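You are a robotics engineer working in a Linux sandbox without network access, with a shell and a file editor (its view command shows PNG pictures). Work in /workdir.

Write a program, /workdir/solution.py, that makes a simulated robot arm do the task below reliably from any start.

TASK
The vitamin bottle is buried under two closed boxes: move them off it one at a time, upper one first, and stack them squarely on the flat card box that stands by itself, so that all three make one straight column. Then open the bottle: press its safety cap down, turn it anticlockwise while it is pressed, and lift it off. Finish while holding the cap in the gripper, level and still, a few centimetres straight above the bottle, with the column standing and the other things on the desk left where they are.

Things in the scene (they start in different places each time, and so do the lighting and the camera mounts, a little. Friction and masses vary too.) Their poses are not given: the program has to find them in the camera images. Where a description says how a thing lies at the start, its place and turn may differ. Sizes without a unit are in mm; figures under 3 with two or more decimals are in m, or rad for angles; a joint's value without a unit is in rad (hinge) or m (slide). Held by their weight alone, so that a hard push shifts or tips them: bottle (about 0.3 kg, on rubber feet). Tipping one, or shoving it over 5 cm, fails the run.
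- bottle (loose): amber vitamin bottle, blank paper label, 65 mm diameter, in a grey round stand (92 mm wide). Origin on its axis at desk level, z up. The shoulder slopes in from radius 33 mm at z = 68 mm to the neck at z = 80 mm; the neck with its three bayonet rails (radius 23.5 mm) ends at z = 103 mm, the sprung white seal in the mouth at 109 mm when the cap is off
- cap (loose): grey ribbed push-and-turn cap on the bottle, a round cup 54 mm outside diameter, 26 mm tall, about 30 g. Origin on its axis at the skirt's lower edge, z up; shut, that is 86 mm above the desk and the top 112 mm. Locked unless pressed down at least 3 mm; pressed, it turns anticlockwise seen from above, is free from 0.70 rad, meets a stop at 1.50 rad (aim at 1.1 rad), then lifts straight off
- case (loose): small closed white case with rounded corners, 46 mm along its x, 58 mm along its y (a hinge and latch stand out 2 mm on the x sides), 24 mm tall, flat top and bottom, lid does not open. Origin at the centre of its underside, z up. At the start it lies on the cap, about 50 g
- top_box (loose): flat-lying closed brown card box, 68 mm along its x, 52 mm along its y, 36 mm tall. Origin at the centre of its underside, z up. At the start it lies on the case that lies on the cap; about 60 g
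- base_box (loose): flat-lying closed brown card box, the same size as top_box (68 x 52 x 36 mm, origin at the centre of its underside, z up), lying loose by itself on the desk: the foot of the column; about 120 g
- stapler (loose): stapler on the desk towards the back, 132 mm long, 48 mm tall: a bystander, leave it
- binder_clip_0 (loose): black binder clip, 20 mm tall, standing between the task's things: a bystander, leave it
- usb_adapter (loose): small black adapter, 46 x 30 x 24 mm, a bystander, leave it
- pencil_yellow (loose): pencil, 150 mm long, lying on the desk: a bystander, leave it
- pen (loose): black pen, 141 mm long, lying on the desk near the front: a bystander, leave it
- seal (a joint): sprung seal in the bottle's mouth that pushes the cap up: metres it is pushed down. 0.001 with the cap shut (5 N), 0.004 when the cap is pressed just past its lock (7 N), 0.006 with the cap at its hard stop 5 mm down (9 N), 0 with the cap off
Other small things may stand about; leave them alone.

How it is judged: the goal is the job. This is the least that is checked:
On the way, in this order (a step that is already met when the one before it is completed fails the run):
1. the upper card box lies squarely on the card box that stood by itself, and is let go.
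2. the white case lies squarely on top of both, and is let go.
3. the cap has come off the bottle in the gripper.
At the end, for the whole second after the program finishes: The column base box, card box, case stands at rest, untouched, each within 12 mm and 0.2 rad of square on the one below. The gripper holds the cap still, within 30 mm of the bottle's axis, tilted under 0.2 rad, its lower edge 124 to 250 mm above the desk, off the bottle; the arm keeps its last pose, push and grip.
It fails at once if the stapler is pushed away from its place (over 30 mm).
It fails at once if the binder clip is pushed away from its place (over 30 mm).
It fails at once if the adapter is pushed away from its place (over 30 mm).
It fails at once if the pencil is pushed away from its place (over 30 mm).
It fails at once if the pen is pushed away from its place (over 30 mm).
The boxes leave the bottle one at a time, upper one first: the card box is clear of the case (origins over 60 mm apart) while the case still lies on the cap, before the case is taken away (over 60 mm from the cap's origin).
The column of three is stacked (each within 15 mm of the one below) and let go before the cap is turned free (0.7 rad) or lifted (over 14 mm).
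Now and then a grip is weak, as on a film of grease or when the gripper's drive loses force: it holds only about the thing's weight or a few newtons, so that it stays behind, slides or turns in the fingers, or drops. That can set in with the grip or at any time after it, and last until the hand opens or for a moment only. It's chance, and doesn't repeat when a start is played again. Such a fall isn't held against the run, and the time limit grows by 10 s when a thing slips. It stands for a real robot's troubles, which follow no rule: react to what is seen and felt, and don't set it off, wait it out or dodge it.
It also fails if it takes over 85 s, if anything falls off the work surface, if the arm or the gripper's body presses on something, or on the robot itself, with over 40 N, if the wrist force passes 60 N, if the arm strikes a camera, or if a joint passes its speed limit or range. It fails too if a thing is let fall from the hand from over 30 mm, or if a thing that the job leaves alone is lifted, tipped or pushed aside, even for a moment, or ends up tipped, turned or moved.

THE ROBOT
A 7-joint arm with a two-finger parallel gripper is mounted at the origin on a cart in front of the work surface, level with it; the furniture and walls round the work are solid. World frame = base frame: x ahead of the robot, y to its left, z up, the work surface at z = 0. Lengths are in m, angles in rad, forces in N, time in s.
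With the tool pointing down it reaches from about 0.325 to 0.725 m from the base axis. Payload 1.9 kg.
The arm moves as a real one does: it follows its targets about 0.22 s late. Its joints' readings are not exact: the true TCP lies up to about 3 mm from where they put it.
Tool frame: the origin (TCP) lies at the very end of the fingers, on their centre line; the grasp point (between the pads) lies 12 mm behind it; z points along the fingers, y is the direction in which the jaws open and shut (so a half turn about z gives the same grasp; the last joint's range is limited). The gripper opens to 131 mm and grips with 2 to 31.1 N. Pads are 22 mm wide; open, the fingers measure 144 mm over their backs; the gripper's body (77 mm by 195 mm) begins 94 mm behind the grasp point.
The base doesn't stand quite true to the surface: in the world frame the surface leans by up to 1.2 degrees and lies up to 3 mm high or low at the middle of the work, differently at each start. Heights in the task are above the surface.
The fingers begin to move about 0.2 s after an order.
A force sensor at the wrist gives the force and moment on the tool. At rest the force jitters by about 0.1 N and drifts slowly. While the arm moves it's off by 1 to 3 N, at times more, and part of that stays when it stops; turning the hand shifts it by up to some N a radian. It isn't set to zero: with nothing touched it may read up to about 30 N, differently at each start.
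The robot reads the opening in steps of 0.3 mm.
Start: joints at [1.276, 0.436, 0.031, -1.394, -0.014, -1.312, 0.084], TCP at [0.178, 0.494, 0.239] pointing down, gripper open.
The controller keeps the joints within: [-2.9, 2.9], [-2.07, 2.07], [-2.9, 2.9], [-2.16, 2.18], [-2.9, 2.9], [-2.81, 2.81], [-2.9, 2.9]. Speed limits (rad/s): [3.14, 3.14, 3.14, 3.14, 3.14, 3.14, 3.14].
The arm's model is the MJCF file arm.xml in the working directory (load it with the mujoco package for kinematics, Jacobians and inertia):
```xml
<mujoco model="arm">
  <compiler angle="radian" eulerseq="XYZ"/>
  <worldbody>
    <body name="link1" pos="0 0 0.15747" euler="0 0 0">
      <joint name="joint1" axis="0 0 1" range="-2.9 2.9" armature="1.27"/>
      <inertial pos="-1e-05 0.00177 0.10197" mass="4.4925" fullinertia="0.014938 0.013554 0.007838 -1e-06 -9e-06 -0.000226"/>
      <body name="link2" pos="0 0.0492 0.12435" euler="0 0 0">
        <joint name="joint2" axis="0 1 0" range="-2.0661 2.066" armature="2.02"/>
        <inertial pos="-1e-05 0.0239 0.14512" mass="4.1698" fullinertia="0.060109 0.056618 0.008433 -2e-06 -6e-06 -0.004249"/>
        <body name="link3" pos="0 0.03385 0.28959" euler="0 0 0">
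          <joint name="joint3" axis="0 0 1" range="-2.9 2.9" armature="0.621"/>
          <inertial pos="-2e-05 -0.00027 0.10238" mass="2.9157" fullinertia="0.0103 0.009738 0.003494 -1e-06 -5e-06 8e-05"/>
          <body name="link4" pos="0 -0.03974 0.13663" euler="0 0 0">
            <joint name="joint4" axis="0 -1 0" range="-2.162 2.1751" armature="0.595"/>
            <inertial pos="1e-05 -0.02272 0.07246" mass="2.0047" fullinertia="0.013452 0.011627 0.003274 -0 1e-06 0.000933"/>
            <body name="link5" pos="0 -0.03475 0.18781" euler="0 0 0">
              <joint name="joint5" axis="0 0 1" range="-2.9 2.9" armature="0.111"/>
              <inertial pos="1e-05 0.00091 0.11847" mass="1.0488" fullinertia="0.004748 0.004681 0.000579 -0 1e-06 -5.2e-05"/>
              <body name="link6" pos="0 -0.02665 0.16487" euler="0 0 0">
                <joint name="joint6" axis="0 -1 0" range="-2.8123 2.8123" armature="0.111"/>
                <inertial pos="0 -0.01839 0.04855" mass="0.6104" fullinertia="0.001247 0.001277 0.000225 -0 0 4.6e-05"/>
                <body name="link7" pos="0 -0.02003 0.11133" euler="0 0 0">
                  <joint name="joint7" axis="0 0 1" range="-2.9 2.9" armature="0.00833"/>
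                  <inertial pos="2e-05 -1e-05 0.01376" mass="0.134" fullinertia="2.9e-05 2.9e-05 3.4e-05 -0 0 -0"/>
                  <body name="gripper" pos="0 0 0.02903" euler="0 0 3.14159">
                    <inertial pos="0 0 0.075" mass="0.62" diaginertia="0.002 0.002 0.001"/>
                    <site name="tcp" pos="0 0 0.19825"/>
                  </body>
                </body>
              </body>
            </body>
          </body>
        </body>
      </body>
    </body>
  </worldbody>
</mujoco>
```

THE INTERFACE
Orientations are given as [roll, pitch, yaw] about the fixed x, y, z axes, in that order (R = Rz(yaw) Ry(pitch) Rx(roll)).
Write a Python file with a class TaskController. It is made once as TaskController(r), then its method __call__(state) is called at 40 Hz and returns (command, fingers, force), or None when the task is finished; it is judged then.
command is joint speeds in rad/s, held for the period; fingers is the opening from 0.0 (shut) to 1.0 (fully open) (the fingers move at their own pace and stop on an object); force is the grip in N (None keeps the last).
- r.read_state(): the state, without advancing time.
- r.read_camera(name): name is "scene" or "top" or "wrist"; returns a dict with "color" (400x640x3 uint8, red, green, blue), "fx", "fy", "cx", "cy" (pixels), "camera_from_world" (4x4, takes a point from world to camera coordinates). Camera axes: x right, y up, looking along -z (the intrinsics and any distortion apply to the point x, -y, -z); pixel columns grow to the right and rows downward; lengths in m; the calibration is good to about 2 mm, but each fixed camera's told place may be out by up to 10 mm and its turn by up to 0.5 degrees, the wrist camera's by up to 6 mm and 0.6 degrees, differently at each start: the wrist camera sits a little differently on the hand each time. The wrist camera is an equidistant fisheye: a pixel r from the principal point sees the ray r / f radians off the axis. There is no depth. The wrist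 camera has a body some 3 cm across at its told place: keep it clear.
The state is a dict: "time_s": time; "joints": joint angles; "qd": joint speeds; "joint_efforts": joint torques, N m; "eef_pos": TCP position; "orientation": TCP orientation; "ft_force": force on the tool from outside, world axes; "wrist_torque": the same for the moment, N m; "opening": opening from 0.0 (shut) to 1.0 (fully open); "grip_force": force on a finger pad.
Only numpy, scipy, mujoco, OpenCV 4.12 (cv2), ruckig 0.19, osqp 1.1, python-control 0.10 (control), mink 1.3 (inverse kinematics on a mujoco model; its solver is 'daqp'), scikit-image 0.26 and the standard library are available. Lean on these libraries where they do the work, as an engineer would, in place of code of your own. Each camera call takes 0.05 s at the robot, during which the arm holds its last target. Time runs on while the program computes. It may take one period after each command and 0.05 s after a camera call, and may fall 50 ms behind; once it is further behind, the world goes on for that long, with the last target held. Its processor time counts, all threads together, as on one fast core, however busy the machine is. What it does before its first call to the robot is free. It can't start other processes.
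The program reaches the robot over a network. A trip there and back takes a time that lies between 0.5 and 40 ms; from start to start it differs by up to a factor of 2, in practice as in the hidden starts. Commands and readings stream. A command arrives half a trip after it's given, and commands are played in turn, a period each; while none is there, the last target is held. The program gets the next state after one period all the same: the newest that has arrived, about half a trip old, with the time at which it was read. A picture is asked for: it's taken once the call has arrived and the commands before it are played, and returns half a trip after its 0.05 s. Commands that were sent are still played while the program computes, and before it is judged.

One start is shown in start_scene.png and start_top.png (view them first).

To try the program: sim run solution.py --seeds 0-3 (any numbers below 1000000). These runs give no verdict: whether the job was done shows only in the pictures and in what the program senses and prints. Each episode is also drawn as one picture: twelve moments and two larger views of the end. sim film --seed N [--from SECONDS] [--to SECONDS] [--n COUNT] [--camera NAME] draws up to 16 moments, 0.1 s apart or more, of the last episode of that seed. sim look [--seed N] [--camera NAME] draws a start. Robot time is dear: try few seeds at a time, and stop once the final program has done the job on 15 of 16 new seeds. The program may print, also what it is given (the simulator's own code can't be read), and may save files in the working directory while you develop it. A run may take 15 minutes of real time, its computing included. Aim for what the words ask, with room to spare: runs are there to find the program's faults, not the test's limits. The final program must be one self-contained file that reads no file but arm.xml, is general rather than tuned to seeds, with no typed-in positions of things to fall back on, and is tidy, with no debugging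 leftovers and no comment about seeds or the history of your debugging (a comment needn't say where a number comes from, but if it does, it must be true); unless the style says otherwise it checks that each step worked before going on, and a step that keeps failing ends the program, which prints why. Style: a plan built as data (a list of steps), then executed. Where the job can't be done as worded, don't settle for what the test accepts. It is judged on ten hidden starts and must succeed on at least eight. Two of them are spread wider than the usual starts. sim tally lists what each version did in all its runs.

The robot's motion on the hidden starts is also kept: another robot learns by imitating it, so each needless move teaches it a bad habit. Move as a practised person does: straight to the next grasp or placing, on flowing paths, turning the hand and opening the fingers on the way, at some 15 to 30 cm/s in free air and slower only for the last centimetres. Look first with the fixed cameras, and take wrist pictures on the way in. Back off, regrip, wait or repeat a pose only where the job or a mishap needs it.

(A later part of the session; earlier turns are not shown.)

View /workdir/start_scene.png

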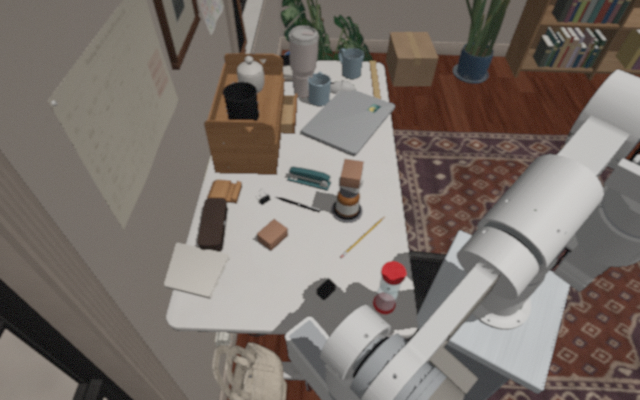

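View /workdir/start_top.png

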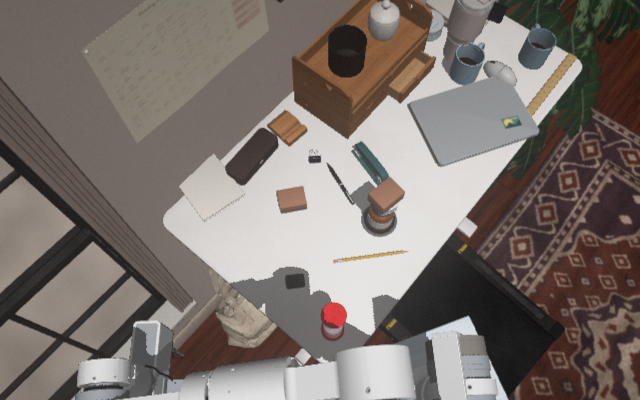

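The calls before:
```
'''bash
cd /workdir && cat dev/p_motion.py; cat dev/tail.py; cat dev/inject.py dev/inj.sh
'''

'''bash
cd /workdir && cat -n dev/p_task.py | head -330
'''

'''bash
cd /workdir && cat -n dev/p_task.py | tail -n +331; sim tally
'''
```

```text


# ---------------------------------------------------------------------------------- motion

def stroke(change, speed):
    """Per-period steps of a straight, jerk-limited move by `change` (x, y, z, yaw, lean)."""
    length, angle = np.linalg.norm(change[:3]), np.abs(change[3:]).max()
    if length < 1e-4 and angle < 1e-3:
        return np.array([change])
    limits = np.minimum(np.array([speed, 0.9, 5.0]) / max(length, 1e-4),
                        np.array([1.7, 4.0, 20.0]) / max(angle, 1e-3))
    task, path = ruckig.InputParameter(1), ruckig.Trajectory(1)
    task.current_position, task.target_position = [0.0], [1.0]
    task.max_velocity, task.max_acceleration, task.max_jerk = limits[:, None].tolist()
    ruckig.Ruckig(1).calculate(task, path)
    times = np.linspace(0, path.duration, int(np.ceil(path.duration / DT)) + 1)
    return np.outer(np.diff([path.at_time(t)[0][0] for t in times]), change)


def overlay(steps, more, delay):
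    total = np.zeros((max(len(steps), delay + len(more)), 5))
    total[:len(steps)] = steps
    total[delay:delay + len(more)] += more
    return total


class Arm:
    """Plays a queue of pose steps.  Strokes laid over each other in it make flowing paths."""
    DELAY, POLE = 3, 0.09       # the servo's lag: periods of dead time, then two equal poles (s)

    def __init__(self):
        model = mujoco.MjModel.from_xml_path("arm.xml")
        self.kinematics = mink.Configuration(model)
        self.tool = mink.FrameTask("tcp", "site", position_cost=1.0, orientation_cost=0.5)
        self.elbow = mink.PostureTask(model, cost=[0, 0, 0.1, 0, 0, 0, 0])
        self.limits = [mink.ConfigurationLimit(model, min_distance_from_limits=0.06)]

    def start(self, state):
        self.state = state
        self.pose = np.r_[state["eef_pos"], state["orientation"][2], 0.0]
        self.steps = np.zeros((0, 5))
        self.gap, self.squeeze = STROKE, None
        self.touching = False
        self.sent = state["joints"].copy()
        self.kinematics.update(self.sent)
        self.elbow.set_target(self.sent)
        self.offset = self.solve(self.pose) - self.sent
        self.history = deque([self.sent] * self.DELAY, self.DELAY)
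        self.lagged = np.array([self.sent, self.sent])
        self.forces = deque([state["ft_force"][2]], 40)
        self.trail = deque([self.position], 5)

    def solve(self, pose):
        self.tool.set_target(mink.SE3.from_matrix(hand_frame(pose)))
        for _ in range(2):
            velocity = mink.solve_ik(self.kinematics, [self.tool, self.elbow], DT, "daqp", 1e-8,
                                     limits=self.limits)
            self.kinematics.integrate_inplace(velocity, DT)
        return self.kinematics.q.copy()

    def sense(self, state):
        """Take in a state, and learn the steady offset between the joints' targets and readings."""
        elapsed, self.state = state["time_s"] - self.state["time_s"], state
        self.forces.append(state["ft_force"][2])
        self.trail.append(self.position)
        for _ in range(round(elapsed / 0.005)):
            self.lagged += (np.array([self.history[0], self.lagged[0]]) - self.lagged) * 0.005 / self.POLE
        if not self.touching:
            rate = DT / 0.5 / (1 + (np.abs(state["qd"][:6]).max() / 0.4) ** 2)
            self.offset[:6] += rate * (state["joints"] - self.lagged[1] - self.offset)[:6]

    def command(self):
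        if len(self.steps):
            self.pose, self.steps = self.pose + self.steps[0], self.steps[1:]
        speeds = np.clip((self.solve(self.pose) - self.offset - self.sent) / DT, -2.5, 2.5)
        self.sent = self.sent + speeds * DT
        self.history.append(self.sent)
        return speeds, min(self.gap / STROKE, 1.0), self.squeeze

    @property
    def goal(self):
        return self.pose + self.steps.sum(0)

    @property
    def position(self):
        return self.state["eef_pos"]

    @property
    def measured_pose(self):
        return np.r_[self.position, nearest(self.state["orientation"][2], self.pose[3], 2 * PI), self.pose[4]]

    @property
    def hand(self):
        return frame(self.position, Rotation.from_euler("xyz", self.state["orientation"]).as_rotvec())

    @property
    def opening(self):
        return self.state["opening"] * STROKE

    def upward_force(self, count):
        """Mean of the last readings; it includes the sensor's unknown zero."""
        return np.mean(list(self.forces)[-count:])

    def shift(self, change, speed, delay=0, floor=None):
        """Lay a stroke over the queue, as early after `delay` as the path stays above `floor`."""
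        more = stroke(np.asarray(change, float), speed)
        while floor and delay < len(self.steps):
            path = self.pose + np.cumsum(overlay(self.steps, more, delay), axis=0)
            if (path[delay:, 2] >= floor(path[delay:]) - 1e-4).all():
                break
            delay += 2
        self.steps = overlay(self.steps, more, delay)

    def rise_to(self, z, speed, **timing):
        self.shift([0, 0, z - self.goal[2], 0, 0], speed, **timing)

    def glide_to(self, pose, speed, **timing):
        self.shift((pose - self.goal) * (1, 1, 0, 1, 1), speed, **timing)

    def brake(self):
        self.steps = np.outer(np.linspace(1, 0, 8)[1:], self.steps[:1].sum(0))

    def stop(self):
        """Stop on meeting something below, and ease off so that the lagging arm doesn't press on."""
        self.steps = self.steps[:0]
        self.pose[2] = max(self.pose[2], self.position[2] + 0.002)

import pickle, time, traceback
_TC=TaskController
_measure=Job.measure
def measure(self,thing,view=None):
    name=[k for k,v in self.things.items() if v is thing][0]; t=self.arm.state['time_s']
    ok=yield from _measure(self,thing,view)
    if VERBOSE: print(f'  {t:.2f} {name} ok={ok} n={len(thing.views)} score={SC[0]:.2f} agree={LAST[0]:.2f} from={thing.seen_from:.2f}',np.round(thing.pose*[1000,1000,1000,1],2).tolist())
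    MEAS.append((len(PICS)-1,name,thing.shape.length,thing.shape.width,thing.shape.height,thing.shape.corner,thing.pose.copy()))
    return ok
Job.measure=measure
_fe=fit_edges; LAST=[0]; MEAS=[]; PICS=[]; VERBOSE=True
def fit_edges(*a):
    p,g=yield from _fe(*a); LAST[0]=g; return p,g
_sr=search_rim; SC=[0]
def search_rim(shape,views,centre,radius,*a):
    p,sc=yield from _sr(shape,views,centre,radius,*a); SC[0]=sc; LAST[0]=0
    if radius==0.035:
        print(f'    search h={shape.height} r={radius} n={len(views)} -> {sc:.2f}',np.round(p*[1000,1000,1000,1],2).tolist())
        MEAS.append((len(PICS)-1,'',shape.length,shape.width,shape.height,shape.corner,p.copy()))
    return p,sc
_sw=search_widely
def search_widely(*a):
    o=_sw(*a)
    for sc,p,shape in sorted(o,key=lambda x:-x[0])[:4]: print(f'    wide h={shape.height} -> {sc:.2f}',np.round(p*[1000,1000,1000,1],2).tolist())
    for sc,p,shape in sorted(o,key=lambda x:-x[0])[:1]: MEAS.append((len(PICS)-1,'',shape.length,shape.width,shape.height,shape.corner,p.copy()))
    return o
class _R:
    def __init__(s,r,o): s.r=r; s.o=o
    def read_state(s): return s.r.read_state()
    def read_camera(s,n):
        c=s.r.read_camera(n); j=s.o.job; PICS.append(dict(c,name=n,tag='%.1f'%j.arm.state['time_s'],state=j.arm.state,load=j.load())); return c
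def hook(s,st,out): return out
class TaskController(_TC):
    def __init__(s,r):
        s.log=[]; super().__init__(_R(r,s))
    def __call__(s,st):
        t=time.process_time()
        try: out=super().__call__(st)
        except Exception: traceback.print_exc(file=__import__('sys').stdout); out=None
        a=s.job.arm; s.log.append(dict(st,pose=a.pose.copy(),gap=a.gap,cpu=time.process_time()-t,off=a.offset.copy()))
        if out is not None: out=hook(s,st,out)
        if out is None or st['time_s']>80:
            w=s.job.wrist; e=np.linalg.inv(w.told)@w.mount; print('mount',(e[:3,3]*1000).round(1),w.calibrated)
            tag=int(PICS[0]['color'].astype(np.int64).sum()%10**6); print('TAG',tag)
            pickle.dump((s.log,PICS,MEAS,w.told,w.mount),open(f'data/run_{tag}.pkl','wb')); return None
        return out

_inj={}
def hook(s,st,out):
    j=s.job; t=st['time_s']
    if j.held:
        name=[k for k,v in j.things.items() if v is j.held.thing][0]
        if name in DROPS and (name!='cap' or j.cap_angle>=CAP_TURN): _inj.setdefault(name,(t+DROPS[name],j.held.width))
    for name,(t0,w) in _inj.items():
        if t0<=t<t0+.25:
            if t<t0+.025: print('  INJECT',name,round(t,2),(st['eef_pos']*1e3).round())
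            return out[0],(w+.004)/STROKE,out[2]
    return out
(echo "DROPS=$2"; cat dev/inject.py) > dev/inj_now.py; dev/go.sh $1 dev/inj_now.py
```

```text
     1	
     2	
     3	# ---------------------------------------------------------------------------------- the task
     4	
     5	FREE_SPEED, CLOSE_SPEED, TOUCH_SPEED = 0.28, 0.16, 0.018
     6	GRIP_FORCE, CAP_GRIP_FORCE = 16.0, 30.0
     7	HEADROOM = 0.022           # between what the hand carries and what it passes over
     8	CLUTTER_HEIGHT = 0.05      # the tallest bystander among the task's things
     9	PRESS_FORCE, CAP_TRAVEL = 14.0, 0.005
    10	CAP_TURN, CAP_STOP, CAP_FREE = 1.1, 1.5, 0.7
    11	CAP_END_HEIGHT = 0.15      # of the held cap's lower edge above the desk
    12	LEAST_SCORE = 0.14         # of an outline, for a thing to count as seen where it is expected
    13	LEAN = 0.87                # of the hand, to take a thing that stands on its side past its tipping point
    14	TRIES = 4
    15	
    16	
    17	class Mishap(Exception):
    18	    """A step did not work.  The plan goes back to that step's `retry_from`."""
    19	
    20	
    21	class Knocked(Mishap):
    22	    """What was stacked before has been knocked askew.  The plan goes back to `rebuild_from`."""
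    23	
    24	
    25	class Abort(Mishap):
    26	    """A mishap that no new try can mend."""
    27	
    28	
    29	@dataclass
    30	class Thing:
    31	    shape: Shape
    32	    grip_height: float              # of the fingertips above the underside
    33	    rests_on: str = "bottle"        # or "column" or "desk"
    34	    pose: np.ndarray = None         # x, y, z of the underside, yaw of the long side
    35	    expected: np.ndarray = None     # where it was thought to be before the wrist camera saw it,
    36	    doubt: tuple = None             # and by how much that might be out, sideways and in height
    37	    seen_from: float = np.inf       # how far aside the wrist camera was when it last measured it
    38	    lost_at: np.ndarray = None      # where to look for it, if its place is not known
    39	    slipped: bool = False
    40	    views: list = field(default_factory=list)
    41	
    42	    @property
    43	    def measured(self):
    44	        return self.seen_from < np.inf
    45	
    46	    @property
    47	    def top(self):
    48	        return self.pose[2] + self.shape.height
    49	
    50	    @property
    51	    def finger_room(self):
    52	        """Between each open finger and the thing."""
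    53	        return 0.008 if self.rests_on == "desk" else 0.014
    54	
    55	    def rim(self):
    56	        return apply(upright(self.pose), self.shape.outline[0][::3] + (0, 0, self.shape.height))
    57	
    58	    def expect(self, pose, *doubt):
    59	        self.pose = self.expected = np.array(pose, float)
    60	        self.doubt, self.seen_from, self.views = doubt, np.inf, []
    61	
    62	
    63	@dataclass
    64	class Grasp:
    65	    thing: Thing
    66	    turn: float                     # the hand's yaw less the thing's
    67	    width: float
    68	
    69	    @property
    70	    def pose(self):
    71	        return np.r_[self.thing.pose + (0, 0, self.thing.grip_height, self.turn), 0.0]
    72	
    73	    @property
    74	    def gap(self):
    75	        return self.width + 2 * self.thing.finger_room
    76	
    77	
    78	def sideways(change):
    79	    """How far a change of pose moves the fingers sideways."""
    80	    return np.linalg.norm(np.asarray(change) * (1, 1, 0, 0.04, 0.04), axis=-1)
    81	
    82	
    83	def misfit(upper, lower):
    84	    """By what distance and angle one thing is off lying square on another."""
    85	    change = upper.pose - lower.pose
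    86	    return np.linalg.norm(change[:2]), abs(nearest(change[3], 0, PI / 2))
    87	
    88	
    89	def is_square(upper, lower):
    90	    off, askew = misfit(upper, lower)
    91	    return off < 0.0075 and askew < 0.13
    92	
    93	
    94	def pause(seconds):
    95	    for _ in range(round(seconds / DT)):
    96	        yield
    97	
    98	
    99	class Job:
   100	    """The steps of the plan and what they know about the scene."""
   101	
   102	    def __init__(self, robot):
   103	        self.robot, self.arm = robot, Arm()
   104	        self.arm.start(robot.read_state())
   105	        self.things = {"base_box": Thing(BOX, 0.017, "desk"), "top_box": Thing(BOX, 0.017),
   106	                       "case": Thing(CASE, 0.009), "cap": Thing(CAP, 0.008)}
   107	        self.held = None
   108	        self.departure = self.arm.goal
   109	        self.cap_angle = 0.0
   110	        self.last_picture = 0.0
   111	        self.album, self.undisturbed = [], True     # wrist pictures from before anything was lost
   112	
   113	    # ------------------------------------------------------------------ looking
   114	
   115	    def load(self):
   116	        """Bounds of the held thing in the tool frame."""
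   117	        if self.held:
   118	            thing = self.held.thing
   119	            half = np.array([thing.shape.length + thing.shape.width - self.held.width, self.held.width]) / 2
   120	            return (np.r_[-half - 0.003, thing.grip_height - thing.shape.height - 0.003],
   121	                    np.r_[half + 0.003, thing.grip_height + 0.003])
   122	
   123	    def picture(self):
   124	        self.shot = self.robot.read_camera("wrist")
   125	        self.last_picture = self.arm.state["time_s"]
   126	        view = View(self.shot, self.wrist, self.arm.opening, self.load())
   127	        if self.undisturbed:
   128	            self.album.append(view)
   129	        return view
   130	
   131	    @property
   132	    def since_picture(self):
   133	        return self.arm.state["time_s"] - self.last_picture
   134	
   135	    def in_sight(self, thing, within, share):
   136	        """Whether a picture taken now, from a new place, would show this share of the thing's rim."""
   137	        if self.since_picture < 0.3:
   138	            return False
   139	        shot = dict(self.shot, camera_from_world=np.linalg.inv(self.arm.hand @ self.wrist.told))
   140	        view = View(shot, self.wrist, self.arm.opening, self.load())
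   141	        eye = view.pose[:3, 3]
   142	        return (np.linalg.norm(eye[:2] - thing.pose[:2]) < within and view.sees(thing.rim()).mean() >= share
   143	                and all(np.linalg.norm(eye - old.pose[:3, 3]) > 0.04 for old in thing.views))
   144	
   145	    def wants_picture(self, thing):
   146	        """The case is as white as the desk and takes several pictures; other things take one."""
   147	        if thing.shape is CASE:
   148	            return len(thing.views) < 2 and self.in_sight(thing, 0.26, 0.72)
   149	        return not thing.measured and thing.doubt[0] > 0.02 and self.in_sight(thing, 0.27, 0.85)
   150	
   151	    def measure(self, thing, view=None):
   152	        """Measure a thing's pose in a new picture, or in those collected, and say whether that worked."""
   153	        views = thing.views + [view] * bool(view)
   154	        used = views[-4:] if thing.shape is CASE else views[-1:]
   155	        share = np.mean([v.sees(thing.rim()).mean() for v in used])
   156	        centre, radius, turns, yaw_doubt = thing.expected[:3], thing.doubt[0], ALL_YAWS, 0.05
   157	        if thing.shape is not CASE:
   158	            if thing.measured:
   159	                centre, radius, turns = thing.pose[:3], 0.012, NEAR_YAWS
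   160	            if thing.measured and share < 0.5:  # a glimpse of one end tells little about the yaw
   161	                turns, yaw_doubt = np.zeros(1), 0.005
   162	            elif share < 0.5:
   163	                turns = NEAR_YAWS
   164	        pose, score = yield from search_rim(thing.shape, used, centre, radius, thing.pose[3] + turns)
   165	        if score < LEAST_SCORE * max(share, 0.25):
   166	            return False
   167	        if len(used) > 1 and np.linalg.norm(used[-1].pose[:2, 3] - pose[:2]) < 0.13:
   168	            used = used[-1:]                    # all views settle the yaw; the close one gives the place
   169	            pose, _ = yield from search_rim(thing.shape, used, pose[:3], 0.007, pose[3] + NEAR_YAWS[2:5])
   170	        pose, _ = yield from fit_pose(thing.shape, used, pose, (0.004, 0.004, thing.doubt[1], yaw_doubt),
   171	                                      (2,) if thing.shape is CASE else (5, 2), thing.rests_on == "column")
   172	        if thing.shape is CAP:
   173	            pose[3] = thing.pose[3]
   174	        thing.pose, thing.views = pose, views
   175	        thing.seen_from = np.linalg.norm(used[-1].pose[:2, 3] - pose[:2])
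   176	        self.infer_below(thing)
   177	        return True
   178	
   179	    def infer_below(self, thing):
   180	        """What lies under a thing on the bottle is just below it."""
   181	        pile = [self.things[name] for name in ("top_box", "case", "cap")]
   182	        for upper, lower in zip(pile, pile[1:]):
   183	            if upper is thing and upper.rests_on == lower.rests_on == "bottle" and not lower.views:
   184	                lower.expect(upper.pose - (0, 0, lower.shape.height, 0), 0.014, 0.0015)
   185	                self.infer_below(lower)
   186	        if thing is pile[-1] and thing.rests_on == "bottle" and self.cap_angle == 0:
   187	            self.bottle = thing.pose[:3] - (0, 0, CAP_SEAT)
   188	
   189	    def desk_height(self, xy):
   190	        marks = np.array([self.bottle, self.things["base_box"].pose[:3]])
   191	        return np.average(marks[:, 2], weights=1 / (np.linalg.norm(marks[:, :2] - xy, axis=1) + 0.01))
   192	
   193	    # ------------------------------------------------------------------ moving
   194	
   195	    def obstacles(self, without=None):
   196	        """(x, y, top) of the things that the hand has to keep clear of."""
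   197	        return [self.bottle + (0, 0, CAP_SEAT + CAP.height)] + [
   198	            np.r_[thing.pose[:2], thing.top] for thing in self.things.values()
   199	            if thing is not without and thing.lost_at is None]
   200	
   201	    def floor(self, end=None, arc=0.0):
   202	        """Lowest safe fingertip height along a path, with a funnel down to the pose at one end.
   203	
   204	        Away from that end the floor also climbs by `arc`, which keeps the way down for the last part."""
   205	        hang = HEADROOM + (self.held.thing.grip_height if self.held else 0)
   206	        obstacles = self.obstacles(self.held and self.held.thing)
   207	
   208	        def height(path):
   209	            low = np.full(len(path), CLUTTER_HEIGHT + hang)
   210	            for x, y, top in obstacles:
   211	                near = np.hypot(path[:, 0] - x, path[:, 1] - y) < 0.1
   212	                low[near] = np.maximum(low[near], top + hang)
   213	            if end is None:
   214	                return low
   215	            off = sideways(path - end)
   216	            crowded = any(0.04 < np.hypot(x - end[0], y - end[1]) < 0.125 and top > end[2]
   217	                          for x, y, top in obstacles)
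   218	            return np.minimum(np.maximum(low, end[2] + np.minimum(0.8 * off, arc)),
   219	                              end[2] - 0.003 + (10 if crowded else 3) * off)
   220	
   221	        return height
   222	
   223	    def cruise_height(self, end):
   224	        """Height that clears everything under the straight line to a pose."""
   225	        return self.floor()(np.linspace(self.arm.goal, end, 30)).max() + 0.002
   226	
   227	    def awkwardness(self, pose, grasp):
   228	        """Cost of a hand pose, in radians of turning that it is worth to avoid it."""
   229	        def patch(x, y, z):
   230	            return apply(hand_frame(pose), np.array(np.meshgrid(x, y, z)).reshape(3, -1).T)
   231	
   232	        body = patch(np.linspace(-0.045, 0.045, 5), np.linspace(-0.105, 0.105, 13), -0.106)
   233	        cost = 8 * maybe_solid(self.fixed, body).mean()
   234	        for x, y, top in self.obstacles(grasp.thing):
   235	            cost += 40 * np.mean((np.hypot(body[:, 0] - x, body[:, 1] - y) < 0.04) & (body[:, 2] < top + 0.008))
   236	        if grasp.thing.rests_on == "desk" and np.allclose(pose, grasp.pose):
   237	            across = np.linspace(grasp.width / 2 + 0.005, grasp.gap / 2 + 0.01, 4)
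   238	            fingers = patch(np.linspace(-0.014, 0.014, 7), np.r_[across, -across], 0.0)
   239	            cost += 50 * maybe_solid(grasp.thing.views, fingers).mean()
   240	        twist = abs(pose[3] - np.arctan2(pose[1], pose[0]))
   241	        return cost + max(twist - 1.3, 0) + 100 * (twist > 2.6)
   242	
   243	    def head_for(self, pose):
   244	        """Queue the way up and across to above a pose."""
   245	        arm = self.arm
   246	        if sideways(pose - arm.goal) > 0.007 and self.cruise_height(pose) > arm.goal[2] + 0.003:
   247	            arm.rise_to(self.cruise_height(pose), FREE_SPEED)
   248	        arm.glide_to(pose, FREE_SPEED, floor=self.floor(self.departure))
   249	
   250	    def descend_to(self, pose):
   251	        """Queue the way down so that it flows out of the way across."""
   252	        arm = self.arm
   253	        drop = arm.goal[2] - pose[2]
   254	        arm.rise_to(pose[2], CLOSE_SPEED if drop < 0.07 else FREE_SPEED, floor=self.floor(pose, drop - 0.005))
   255	
   256	    def look(self):
   257	        view = self.picture()
   258	        if not self.wrist.calibrated:
   259	            yield from self.wrist.calibrate([view])
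   260	        return view
   261	
   262	    def reach(self, thing, choose, support=None):
   263	        """Bring the open fingers round a thing, measuring it and its future support on the way."""
   264	        arm, grasp = self.arm, choose()
   265	        descending, arrived, misses = False, False, 0
   266	        self.head_for(grasp.pose)
   267	        while not arrived:
   268	            sure = len(thing.views) >= 2 if thing.shape is CASE else thing.measured or thing.doubt[0] < 0.015
   269	            if sure and not descending:
   270	                self.descend_to(grasp.pose)
   271	                descending = True
   272	            yield
   273	            left = sideways(arm.goal - arm.measured_pose)
   274	            if arm.position[2] > self.departure[2] + 0.03 or left < 0.3 and self.departure[2] > thing.top:
   275	                arm.gap = grasp.gap
   276	            last = left < (0.02 if thing.shape is CAP else 0.035)
   277	            if last and self.since_picture < 0.2:
   278	                continue
   279	            if not (last or left > 0.06 and (self.wants_picture(thing) or support and self.wants_picture(support))):
   280	                continue
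   281	            view = yield from self.look()
   282	            yaw, guessed = thing.pose[3], not thing.measured
   283	            found = view.sees(thing.rim()).mean() > (0.15 if last else 0.7) and (yield from self.measure(thing, view))
   284	            if abs(nearest(thing.pose[3] - yaw, 0)) > 0.3 or guessed and thing.shape is CASE:
   285	                grasp = choose()
   286	            else:
   287	                thing.pose[3] = nearest(thing.pose[3], yaw)
   288	            if descending and sideways(grasp.pose - arm.goal) > 0.012:
   289	                self.hold_back()
   290	                descending = False
   291	            if descending:
   292	                arm.shift(grasp.pose - arm.goal, CLOSE_SPEED)
   293	            else:
   294	                self.head_for(grasp.pose)
   295	            arrived = last and found and sideways(grasp.pose - arm.measured_pose) < 0.04
   296	            if found and not descending and (arrived or thing.shape is not CASE):
   297	                self.descend_to(grasp.pose)
   298	                descending = True
   299	            if (support and view.sees(support.rim()).mean() > 0.7
   300	                    and np.linalg.norm(view.pose[:2, 3] - support.pose[:2]) < min(support.seen_from, 0.35)):
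   301	                yield from self.measure(support, view)
   302	            misses += last and not found
   303	            if misses == 2:
   304	                self.hold_back()
   305	                thing.lost_at = thing.pose[:3].copy()
   306	                raise Mishap("it is not where it should be")
   307	        arm.gap, zero = grasp.gap, arm.upward_force(20)
   308	        while len(arm.steps):
   309	            yield
   310	            if arm.upward_force(2) - zero > 9:
   311	                arm.stop()
   312	                arm.rise_to(thing.top + HEADROOM, CLOSE_SPEED)
   313	                yield from self.finish_move()
   314	                thing.expect(thing.pose, 0.025, 0.004)
   315	                self.departure = arm.goal
   316	                raise Mishap("a finger met something on the way down")
   317	        return grasp
   318	
   319	    def carry(self, support, watched):
   320	        """Set off with the load and get a close look at its support.  Returns the pose to end at."""
   321	        arm, grasp = self.arm, self.held
   322	        pose = self.stacking_pose(grasp, support, arm.goal[3])[0]
   323	        if not support.measured:                # high enough to see its edge past the load
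   324	            arm.rise_to(max(arm.goal[2], support.top + 0.12), FREE_SPEED)
   325	        self.head_for(pose)
   326	        misses = 0
   327	        while support.seen_from > 0.19:
   328	            yield
   329	            there = (sideways(arm.goal - arm.measured_pose) < 0.04 and arm.goal[2] - arm.position[2] < 0.015
   330	                     and self.since_picture > 0.3)
```

```text
   331	            if not (there or self.in_sight(support, 0.18, 0.7) or self.in_sight(support, 0.13, 0.4)):
   332	                self.collect_picture(watched)
   333	                continue
   334	            view = yield from self.look()
   335	            if watched and view.sees(watched.rim()).mean() > 0.72:
   336	                watched.views.append(view)
   337	            if (yield from self.measure(support, view)):
   338	                pose = self.stacking_pose(grasp, support, pose[3])[0]
   339	                self.head_for(pose)
   340	            elif there and support.measured:
   341	                break
   342	            elif there:
   343	                misses += 1
   344	                if misses == TRIES:
   345	                    raise Abort("the box to stack it on can't be seen")
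   346	        return pose
   347	
   348	    def hold_back(self):
   349	        self.arm.brake()
   350	        self.departure = self.arm.goal
   351	
   352	    def finish_move(self):
   353	        while len(self.arm.steps):
   354	            yield
   355	
   356	    # ------------------------------------------------------------------ gripping
   357	
   358	    def close_on(self, grasp, force):
   359	        arm = self.arm
   360	        arm.gap, arm.squeeze, arm.touching = 0.0, force, True
   361	        for _ in range(round(1.0 / DT)):
   362	            if arm.opening > grasp.width + 0.008:
   363	                self.force_zero = arm.upward_force(5)
   364	            yield
   365	            if arm.state["grip_force"] > 0.8 * force or arm.opening < grasp.width - 0.015:
   366	                break
   367	        yield from pause(0.05)
   368	        if grasp.thing.shape is CASE and -0.001 < arm.opening - CASE.width < 0.006:
   369	            grasp.width = arm.opening           # it lies a quarter turn from how it looked
   370	            grasp.turn -= PI / 2
   371	            grasp.thing.pose[3] += PI / 2
   372	        if abs(arm.opening - grasp.width) > 0.003 or self.grip_is_weak():
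   373	            complaint = f"the fingers shut to {arm.opening * 1000:.0f} mm with {arm.state['grip_force']:.0f} N"
   374	            yield from self.let_go(grasp)
   375	            grasp.thing.expect(grasp.thing.pose, 0.016, 0.003)
   376	            raise Mishap(complaint)
   377	        self.held = grasp
   378	
   379	    def grip_is_weak(self):
   380	        return self.arm.state["grip_force"] < 0.4 * self.arm.squeeze
   381	
   382	    def let_go(self, grasp):
   383	        self.held, self.arm.gap = None, grasp.gap
   384	        yield from self.fingers_open()
   385	        self.arm.touching, self.departure = False, self.arm.goal
   386	
   387	    def fingers_open(self):
   388	        for _ in range(round(1.0 / DT)):
   389	            if self.arm.opening > self.arm.gap - 0.004:
   390	                break
   391	            yield
   392	
   393	    def check_hold(self):
   394	        """Called every period: raises if the load has left the fingers, or is about to."""
   395	        arm, grasp = self.arm, self.held
   396	        if not grasp:
   397	            return
   398	        thing, gone = grasp.thing, arm.opening < grasp.width - 0.005
   399	        unmoved = thing.shape is not CAP and np.linalg.norm(arm.position - grasp.pose[:3]) < 0.005
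   400	        if not (gone or unmoved and self.grip_is_weak()):
   401	            return
   402	        self.held, arm.gap, arm.touching = None, grasp.gap, False
   403	        if not gone:
   404	            arm.steps = stroke(grasp.pose - arm.pose, CLOSE_SPEED)
   405	            self.departure, thing.slipped = arm.goal, True
   406	            thing.expect(thing.pose, 0.016, 0.002)
   407	            raise Mishap("the grip went weak at lift-off")
   408	        self.hold_back()
   409	        thing.slipped, thing.lost_at = True, arm.trail[0]
   410	        if np.linalg.norm(thing.lost_at[:2] - thing.pose[:2]) < 0.02:
   411	            thing.lost_at = None                # it has stayed behind, or dropped straight back
   412	            thing.expect(thing.pose, 0.025, 0.003)
   413	        raise Mishap("it slipped out of the fingers")
   414	
   415	    def collect_picture(self, thing):
   416	        if thing and self.wants_picture(thing):
   417	            thing.views.append(self.picture())
   418	
   419	    def touch_down(self, z, watched=None):
   420	        """Follow the queued way down and creep on until the load rests, with the fingertips near z.
   421	
   422	        Pictures of the watched thing are collected on the way.  A weak grip passes on no force,
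   423	        so the creep also ends a little below z, before the fingertips can touch the support."""
   424	        arm = self.arm
   425	        lowest = z - min(self.held.thing.grip_height - 0.004, 0.009)
   426	        arm.rise_to(lowest, TOUCH_SPEED, delay=max(len(arm.steps) - 6, 0))
   427	        arm.shift(np.zeros(5), TOUCH_SPEED, len(arm.steps) + 6)         # time for the arm to catch up
   428	        zero = arm.upward_force(20)
   429	        while len(arm.steps):
   430	            yield
   431	            above = arm.position[2] - z
   432	            arm.touching = above < 0.012
   433	            if above > 0.035:
   434	                zero = arm.upward_force(20)
   435	                self.collect_picture(watched)
   436	            elif arm.upward_force(2) - zero > (3.0 if above < 0.005 else 6.0):
   437	                arm.stop()
   438	
   439	    # ------------------------------------------------------------------ after a slip
   440	
   441	    def recover(self, thing):
   442	        """Before a new grip: if a thing has slipped, let the fingers reopen, and find it if need be."""
   443	        if thing.slipped:
   444	            yield from pause(0.3)
   445	            yield from self.fingers_open()
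   446	            thing.slipped = False
   447	        if thing.lost_at is not None:
   448	            yield from self.find_again(thing)
   449	
   450	    def find_again(self, thing):
   451	        """Look for a lost thing on the bottle, on the column and on the desk, and have it lie flat."""
   452	        self.undisturbed = False
   453	        for _ in range(3):
   454	            shape, pose, rests_on, views = yield from self.look_around(thing)
   455	            found = thing if shape is thing.shape else Thing(shape, shape.height - 0.024)
   456	            found.expect(pose, 0.012, 0.003)
   457	            found.rests_on, found.views, found.lost_at, found.seen_from = rests_on, views, None, 1.0
   458	            self.departure = self.arm.goal
   459	            if found is thing:
   460	                return
   461	            print("it has fallen on its side")
   462	            thing.lost_at = pose[:3]
   463	            thing.lost_at = yield from self.lay_flat(found)
   464	        raise Mishap("it won't lie flat")
   465	
   466	    def look_around(self, thing):
   467	        """Take pictures from beside where a thing was lost, until they show it."""
   468	        arm, spot = self.arm, thing.lost_at[:2]
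   469	        perches = {name: max((o for o in self.obstacles() if np.linalg.norm(o[:2] - foot[:2]) < 0.04),
   470	                             key=lambda o: o[2])
   471	                   for name, foot in (("bottle", self.bottle), ("column", self.things["base_box"].pose))}
   472	        if thing.shape is CAP:
   473	            perches["bottle"] = self.bottle + (0, 0, CAP_SEAT + 0.001)
   474	        shapes = [thing.shape] + thing.shape.on_its_sides() * (thing.shape is not CAP)
   475	        before = [view for view in self.album if view.pose[2, 3] > 0.3][-4:]
   476	        yaw = np.clip(arm.goal[3], *(np.arctan2(spot[1], spot[0]) + np.array([-1.5, 1.5])))
   477	        views = []
   478	        for offsets, least in (([(-0.05, -0.06), (-0.05, 0.06)], 0.21), ([(-0.13, 0.0), (0.03, 0.0)], 0.17)):
   479	            places = [apply(upright(np.r_[spot, 0, yaw]), np.r_[offset, 0])[:2] for offset in offsets]
   480	            for xy in sorted(places, key=lambda xy: np.linalg.norm(xy - arm.goal[:2])):
   481	                xy *= np.clip(np.linalg.norm(xy), REACH[0] + 0.04, REACH[1] - 0.1) / np.linalg.norm(xy)
   482	                arm.rise_to(max(arm.goal[2], 0.195), FREE_SPEED)
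   483	                self.head_for(np.r_[xy, 0, yaw, 0])
   484	                yield from self.finish_move()
   485	                yield from pause(0.1)
   486	                views.append(self.picture())
   487	            options = [(score + 0.02 * (shape is thing.shape), pose, shape, "desk") for score, pose, shape in search_widely(
   488	                shapes, views, np.r_[spot, self.desk_height(spot)], 0.13, perches.values(), before)]
   489	            for name, perch in perches.items():
   490	                pose, score = complete(search_rim(thing.shape, views, perch, 0.035))
   491	                options.append((score + 0.04, pose, thing.shape, name))
   492	            score, pose, shape, name = max(options, key=lambda option: option[0])
   493	            if score > least:
   494	                return shape, pose, name, views[-3:]
   495	        raise Mishap("it can't be found")
   496	
   497	    def lay_flat(self, standing):
   498	        """Grip a thing that stands on its side, lean it over on a free spot and let it settle flat."""
   499	        arm, shape = self.arm, standing.shape
   500	        turn = nearest(standing.pose[3] + PI / 2, arm.goal[3]) - standing.pose[3]
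   501	        grasp = min((Grasp(standing, turn + k * PI, shape.length) for k in (0, -1, 1)),
   502	                    key=lambda grasp: abs(grasp.pose[3] - arm.goal[3]) + self.awkwardness(grasp.pose, grasp))
   503	        yield from self.reach(standing, lambda: grasp)
   504	        yield from self.close_on(grasp, GRIP_FORCE)
   505	        self.departure, arm.touching = arm.goal, False
   506	        pose = self.free_spot()
   507	        self.head_for(pose * (1, 1, 1, 1, 0))
   508	        yield from self.finish_move()
   509	        pose[2] += standing.grip_height * np.cos(LEAN) + shape.width / 2 * np.sin(LEAN)
   510	        arm.glide_to(pose, FREE_SPEED)
   511	        self.descend_to(pose + (0, 0, 0.008, 0, 0))
   512	        yield from self.touch_down(pose[2])
   513	        yield from self.let_go(grasp)
   514	        yield from pause(0.3)
   515	        arm.rise_to(0.195, FREE_SPEED)
   516	        arm.glide_to(arm.goal * (1, 1, 1, 1, 0), FREE_SPEED, delay=12)
   517	        yield from self.finish_move()
   518	        self.departure = arm.goal
   519	        return pose[:3]
   520	
   521	    def free_spot(self):
   522	        """A pose on bare desk for the hand to lean at, sideways as seen from the robot's base."""
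   523	        patch = plane_grid((0, 0), 0, 0.06, 0.006).reshape(-1, 3)
   524	        options = []
   525	        for radius, bearing in product(np.arange(0.4, 0.57, 0.03), np.arange(-0.6, 0.61, 0.06)):
   526	            xy = radius * np.array([np.cos(bearing), np.sin(bearing)])
   527	            clutter = maybe_solid(self.fixed[:1], patch + np.r_[xy, 0]).mean()
   528	            for yaw in (bearing - PI / 2, bearing + PI / 2):
   529	                hand = xy - np.outer(np.linspace(0, 0.12, 4), (np.cos(yaw), np.sin(yaw)))
   530	                room = min(np.linalg.norm(hand - o[:2], axis=1).min() for o in self.obstacles())
   531	                cost = (np.linalg.norm(xy - self.arm.goal[:2]) + 0.03 * abs(yaw - self.arm.goal[3])
   532	                        + 10 * clutter + 10 * max(0.15 - room, 0))
   533	                options.append((cost, np.r_[xy, self.desk_height(xy), yaw, -LEAN]))
   534	        return min(options, key=lambda option: option[0])[1]
   535	
   536	    # ------------------------------------------------------------------ steps of the plan
   537	
   538	    def survey(self):
   539	        """Find the two card boxes with the fixed cameras."""
   540	        yield
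   541	        self.fixed = [View(self.robot.read_camera(name)) for name in ("top", "scene")]
   542	        self.shot = self.robot.read_camera("wrist")
   543	        self.wrist = WristCamera(np.linalg.inv(self.shot["camera_from_world"] @ self.arm.hand))
   544	        complete(self.wrist.calibrate([View(self.shot, self.wrist, self.arm.opening)]))
   545	        pose = None
   546	        for name, z in (("top_box", CAP_SEAT + CAP.height + CASE.height), ("base_box", 0.0)):
   547	            pose, score = find_card_box(*self.fixed, z, pose)
   548	            if score < 0.4:
   549	                raise Mishap(f"the fixed cameras don't show the {name}")
   550	            self.things[name].expect(pose, 0.03, 0.006)
   551	        self.infer_below(self.things["top_box"])
   552	
   553	    def stacking_pose(self, grasp, support, yaw):
   554	        """The handiest hand pose from this yaw that sets the load squarely on the support; its cost."""
   555	        yaws = nearest(support.pose[3] + grasp.turn, yaw) + np.array([-PI, 0, PI])
   556	        poses = [np.r_[support.pose[:2], support.top + grasp.thing.grip_height, turned, 0.0] for turned in yaws]
   557	        costs = np.array([abs(pose[3] - yaw) + self.awkwardness(pose, grasp) for pose in poses])
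   558	        if not self.things["case"].measured:    # the camera can't see the case if it is behind the hand
   559	            dx, dy = self.bottle[:2] - support.pose[:2]
   560	            costs += 1.5 * np.clip((-np.cos(yaws - np.arctan2(dy, dx)) - 0.3) / 0.4, 0, 1)
   561	        return poses[np.argmin(costs)], min(costs)
   562	
   563	    def choose_grasp(self, thing, support):
   564	        """The grasp that needs the least turning, there and on to the support, and meets nothing."""
   565	        shape, now = thing.shape, self.arm.pose[3]
   566	        if shape is CASE and not thing.measured and thing.rests_on == "bottle":
   567	            return Grasp(thing, now - thing.pose[3], shape.length)      # don't turn the hand on a guess
   568	        ahead = nearest(thing.pose[3], now) - thing.pose[3]
   569	        options = []
   570	        for quarter in range(-3, 4):
   571	            lengthwise = quarter % 2
   572	            grasp = Grasp(thing, ahead + quarter * PI / 2, shape.length if lengthwise else shape.width)
   573	            cost = abs(grasp.pose[3] - now) + self.awkwardness(grasp.pose, grasp)
   574	            cost += self.stacking_pose(grasp, support, grasp.pose[3])[1]
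   575	            # the case has its hinge and latch on the long sides; a box is best held by those
   576	            cost += 6.0 * (1 - lengthwise) if shape is CASE else 0.8 * lengthwise
   577	            options.append((cost, grasp))
   578	        return min(options, key=lambda option: option[0])[1]
   579	
   580	    def pick(self, name, onto):
   581	        """Grip the card box or the case."""
   582	        thing, support = self.things[name], self.things[onto]
   583	        yield from self.recover(thing)
   584	        if thing.rests_on != "bottle":          # after a mishap its support may have moved too
   585	            support.expect(support.pose, 0.022, 0.0015)
   586	        if thing.rests_on == "desk" and support.rests_on == "column":
   587	            view = max(thing.views, key=lambda view: view.sees(support.rim()).mean(), default=None)
   588	            if view and (yield from self.measure(support, view)) and not is_square(support, self.things["base_box"]):
   589	                raise Knocked(f"the {onto} has been knocked askew")
   590	        grasp = yield from self.reach(thing, lambda: self.choose_grasp(thing, support),
   591	                                      None if thing.rests_on == "column" else support)
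   592	        yield from self.close_on(grasp, GRIP_FORCE)
   593	
   594	    def stack(self, name, onto, uncovers):
   595	        """Carry the held thing to its support, set it down, let go and see that it lies square."""
   596	        arm, grasp = self.arm, self.held
   597	        thing, support, below = self.things[name], self.things[onto], self.things[uncovers]
   598	        self.departure, arm.touching = arm.goal, False
   599	        watched = below if below.shape is CASE else None
   600	        pose = yield from self.carry(support, watched)
   601	        self.descend_to(pose + (0, 0, 0.005, 0, 0))
   602	        yield from self.touch_down(pose[2], watched)
   603	        thing.rests_on, self.held, arm.gap = "column", None, grasp.gap
   604	        z = np.clip(arm.position[2] - thing.grip_height, support.top - 0.003, support.top + 0.003)
   605	        thing.expect(np.r_[pose[:2], z, pose[3] - grasp.turn], 0.018, 0.0015)
   606	        if below.views and not below.measured:
   607	            yield from self.measure(below)
   608	        yield from self.let_go(grasp)
   609	        view = self.picture()
   610	        arm.rise_to(self.cruise_height(np.r_[below.pose, 0]), FREE_SPEED)
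   611	        if not (yield from self.measure(thing, view)):
   612	            thing.lost_at = thing.pose[:3].copy()
   613	            raise Mishap("it can't be seen on the column")
   614	        off, askew = misfit(thing, support)
   615	        print(f"the {name} lies on the {onto}, {off * 1000:.1f} mm and {askew:.2f} rad from square")
   616	        if not is_square(thing, support):
   617	            raise Mishap("it does not lie square")
   618	
   619	    def grip_cap(self):
   620	        """Grip the cap, with room to turn it."""
   621	        cap = self.things["cap"]
   622	        yield from self.recover(cap)
   623	        now, turn = self.arm.goal[3], CAP_TURN - self.cap_angle
   624	
   625	        def grasp_at(yaw):
   626	            return Grasp(cap, yaw - cap.pose[3], CAP.width)
   627	
   628	        def cost(yaw):
   629	            sweep = [grasp_at(yaw + share * turn) for share in (0, 0.5, 1)]
   630	            return abs(yaw - now) + sum(self.awkwardness(grasp.pose, grasp) for grasp in sweep) / 2
   631	
   632	        yaw = min(now + np.linspace(-2, 2, 11), key=cost)
   633	        grasp = yield from self.reach(cap, lambda: grasp_at(yaw))
   634	        yield from self.close_on(grasp, CAP_GRIP_FORCE)
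   635	        self.grip_z = self.arm.position[2]
   636	
   637	    def press_and_turn(self):
   638	        """Press the cap to its stop and turn it anticlockwise, feeling that it stays down."""
   639	        arm = self.arm
   640	        if self.cap_angle >= CAP_TURN:
   641	            return
   642	
   643	        def push(count):
   644	            return arm.upward_force(count) - self.force_zero
   645	
   646	        def keep_pressing(least):
   647	            """Trim the push for one period; start afresh if the grip doesn't pass it on."""
   648	            if not len(arm.steps) or not arm.steps[0, 2]:
   649	                arm.pose[2] -= np.clip(0.0005 * (PRESS_FORCE - push(3)), -0.005, 0.005) * DT
   650	            yield
   651	            sunk = self.grip_z - arm.position[2]
   652	            if self.grip_is_weak() or sunk > CAP_TRAVEL + 0.004 or push(5) < least:
   653	                arm.stop()
   654	                yield from self.let_go(self.held)
   655	                raise Mishap(f"the grip gave way with the cap turned {self.cap_angle:.2f} rad")
   656	
   657	        arm.shift([0, 0, -CAP_TRAVEL - 0.003, 0, 0], 0.022)
   658	        deadline = arm.state["time_s"] + 3.0
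   659	        while push(3) < PRESS_FORCE - 3 or self.grip_z - arm.position[2] < CAP_TRAVEL - 0.0015:
   660	            yield from keep_pressing(np.inf if arm.state["time_s"] > deadline
   661	                                     else 4.0 if self.grip_z - arm.position[2] > 0.004 else -np.inf)
   662	        start = arm.measured_pose[3] - self.cap_angle
   663	        arm.shift([0, 0, 0, CAP_TURN - self.cap_angle, 0], FREE_SPEED)
   664	        while self.cap_angle < CAP_TURN - 0.05:
   665	            yield from keep_pressing(6.0)
   666	            self.cap_angle = arm.measured_pose[3] - start
   667	        self.cap_angle = CAP_TURN
   668	
   669	    def lift_cap(self):
   670	        """Lift the cap straight off, see that the bottle stays behind, and hold the cap still."""
   671	        arm, cap, grasp = self.arm, self.things["cap"], self.held
   672	        end = np.r_[self.bottle + (0, 0, CAP_END_HEIGHT + cap.grip_height), arm.goal[3], 0.0]
   673	        self.departure = arm.goal
   674	        if cap.rests_on == "bottle":
   675	            arm.rise_to(self.grip_z + 0.022, 0.05)
   676	            arm.rise_to(end[2], 0.1, delay=len(arm.steps) - 8)
   677	            while arm.position[2] < self.grip_z + 0.012:
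   678	                yield
   679	            if (yield from self.bottle_came_along(self.picture())):
   680	                arm.brake()
   681	                arm.rise_to(self.grip_z + 0.004, 0.05)
   682	                yield from self.touch_down(self.grip_z)
   683	                yield from self.let_go(grasp)
   684	                self.cap_angle = CAP_TURN - (CAP_STOP - CAP_FREE - 0.03)
   685	                cap.expect(cap.pose, 0.014, 0.002)
   686	                raise Mishap("the cap is still locked")
   687	        else:
   688	            arm.rise_to(end[2], FREE_SPEED)
   689	            arm.glide_to(end, FREE_SPEED, floor=self.floor(self.departure))
   690	        arm.touching = False
   691	        yield from self.finish_move()
   692	        yield from pause(0.4)
   693	        view = self.picture()
   694	        view.blockers.pop()
   695	        expected = np.r_[view.hand[:3, 3] - (0, 0, cap.grip_height), 0.0]
   696	        pose, agree = yield from fit_pose(CAP, [view], expected, (0.004, 0.002, 0.006, 0.1), (8, 4, 2))
   697	        slid = np.linalg.norm(pose - expected)
   698	        print(f"the cap is held {(pose[2] - self.bottle[2]) * 1000:.0f} mm above the desk, "
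   699	              f"{np.linalg.norm(pose[:2] - self.bottle[:2]) * 1000:.1f} mm from the bottle's axis")
   700	        if self.grip_is_weak() or slid > 0.006 or agree < 0.3:
   701	            seat = self.bottle[2] + CAP_SEAT + 0.001
   702	            arm.shift(np.r_[self.bottle[:2] - pose[:2], seat + 0.028 - pose[2], 0, 0], CLOSE_SPEED)
   703	            arm.shift([0, 0, -0.023, 0, 0], 0.04, len(arm.steps) - 6)
   704	            yield from self.touch_down(arm.goal[2] - 0.005)
   705	            yield from self.let_go(grasp)
   706	            cap.rests_on = "bottle"
   707	            cap.expect(np.r_[self.bottle[:2], seat, 0], 0.014, 0.004)
   708	            raise Mishap("the cap is not held firmly, so it is set down for a new grip")
   709	
   710	    def bottle_came_along(self, view):
   711	        """Whether the bottle's stand is better seen as far above the desk as the hand has risen."""
   712	        risen = view.hand[2, 3] - self.grip_z
   713	        fits = []
   714	        for z in (0, risen):
   715	            fits.append((yield from fit_pose(STAND, [view], np.r_[self.bottle + (0, 0, z), 0],
   716	                                             (0.003, 0.003, 0.004, 0.1), (4, 2))))
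   717	        pose, agree = max(fits, key=lambda fit: fit[1])
   718	        return agree > 0.3 and pose[2] - self.bottle[2] > 0.6 * risen
   719	
   720	
   721	# ---------------------------------------------------------------------------------- the plan
   722	
   723	@dataclass(frozen=True)
   724	class Step:
   725	    title: str
   726	    action: object
   727	    arguments: tuple = ()
   728	    retry_from: str = None          # the step to go back to after a mishap; by default itself
   729	    rebuild_from: str = None
   730	
   731	
   732	PLAN = [
   733	    Step("find the boxes", Job.survey),
   734	    Step("pick the card box", Job.pick, ("top_box", "base_box")),
   735	    Step("stack the card box", Job.stack, ("top_box", "base_box", "case"), "pick the card box"),
   736	    Step("pick the case", Job.pick, ("case", "top_box"), rebuild_from="pick the card box"),
   737	    Step("stack the case", Job.stack, ("case", "top_box", "cap"), "pick the case"),
   738	    Step("grip the cap", Job.grip_cap),
   739	    Step("press and turn the cap", Job.press_and_turn, (), "grip the cap"),
   740	    Step("lift the cap off", Job.lift_cap, (), "grip the cap"),
   741	]
   742	
   743	
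   744	class TaskController:
   745	    """Executes PLAN, one period at a time."""
   746	
   747	    def __init__(self, r):
   748	        self.job = Job(r)
   749	        self.run = self.execute()
   750	
   751	    def execute(self):
   752	        titles = [step.title for step in PLAN]
   753	        failures = dict.fromkeys(titles, 0)
   754	        index = 0
   755	        while index < len(PLAN):
   756	            step = PLAN[index]
   757	            try:
   758	                for _ in step.action(self.job, *step.arguments):
   759	                    yield
   760	                    self.job.check_hold()
   761	                index += 1
   762	            except Mishap as mishap:
   763	                failures[step.title] += 1
   764	                print(f"{self.job.arm.state['time_s']:.1f} s, {step.title}: {mishap}")
   765	                if failures[step.title] == TRIES or isinstance(mishap, Abort):
   766	                    print(f"Giving up on the step '{step.title}'.")
   767	                    return
   768	                back_to = step.rebuild_from if isinstance(mishap, Knocked) else step.retry_from
   769	                index = titles.index(back_to or step.title)
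   770	        print(f"Done after {self.job.arm.state['time_s']:.1f} s.")
   771	
   772	    def __call__(self, state):
   773	        self.job.arm.sense(state)
   774	        try:
   775	            next(self.run)
   776	        except StopIteration:
   777	            return None
   778	        return self.job.arm.command()
version 1, dev/snap.py: 2 runs, on seeds 0-1; peak wrist force 0 N, highest fall 0 mm, largest shift of a thing to be left alone 0 mm
version 2, dev/snap.py: 12 runs, on seeds 0-11; peak wrist force 0 N, highest fall 0 mm, largest shift of a thing to be left alone 0 mm
version 3, dev/explore.py: 2 runs, on seeds 4,6; peak wrist force 21 N, highest fall 0 mm, largest shift of a thing to be left alone 0 mm
version 4, dev/try.py: 1 runs, on seeds 4; peak wrist force 15 N, highest fall 0 mm, largest shift of a thing to be left alone 0 mm
version 5, dev/try.py: 3 runs, on seeds 0-2; peak wrist force 26 N, highest fall 0 mm, largest shift of a thing to be left alone 0 mm
version 6, dev/try.py: 2 runs, on seeds 0,3; peak wrist force 14 N, highest fall 15 mm, largest shift of a thing to be left alone 0 mm
version 7, dev/try.py: 3 runs, on seeds 0,3,5; peak wrist force 17 N, highest fall 0 mm, largest shift of a thing to be left alone 0 mm
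version 8, dev/try.py: 1 runs, on seeds 5; peak wrist force 1 N, highest fall 113 mm, largest shift of a thing to be left alone 10 mm
version 9, dev/try.py: 1 runs, on seeds 2; peak wrist force 14 N, highest fall 45 mm, largest shift of a thing to be left alone 1 mm
version 10, dev/try.py: 1 runs, on seeds 5; peak wrist force 15 N, highest fall 113 mm, largest shift of a thing to be left alone 20 mm
version 11, dev/try.py: 4 runs, on seeds 6-9; peak wrist force 19 N, highest fall 0 mm, largest shift of a thing to be left alone 0 mm
The program as it stands hasn't run.
```

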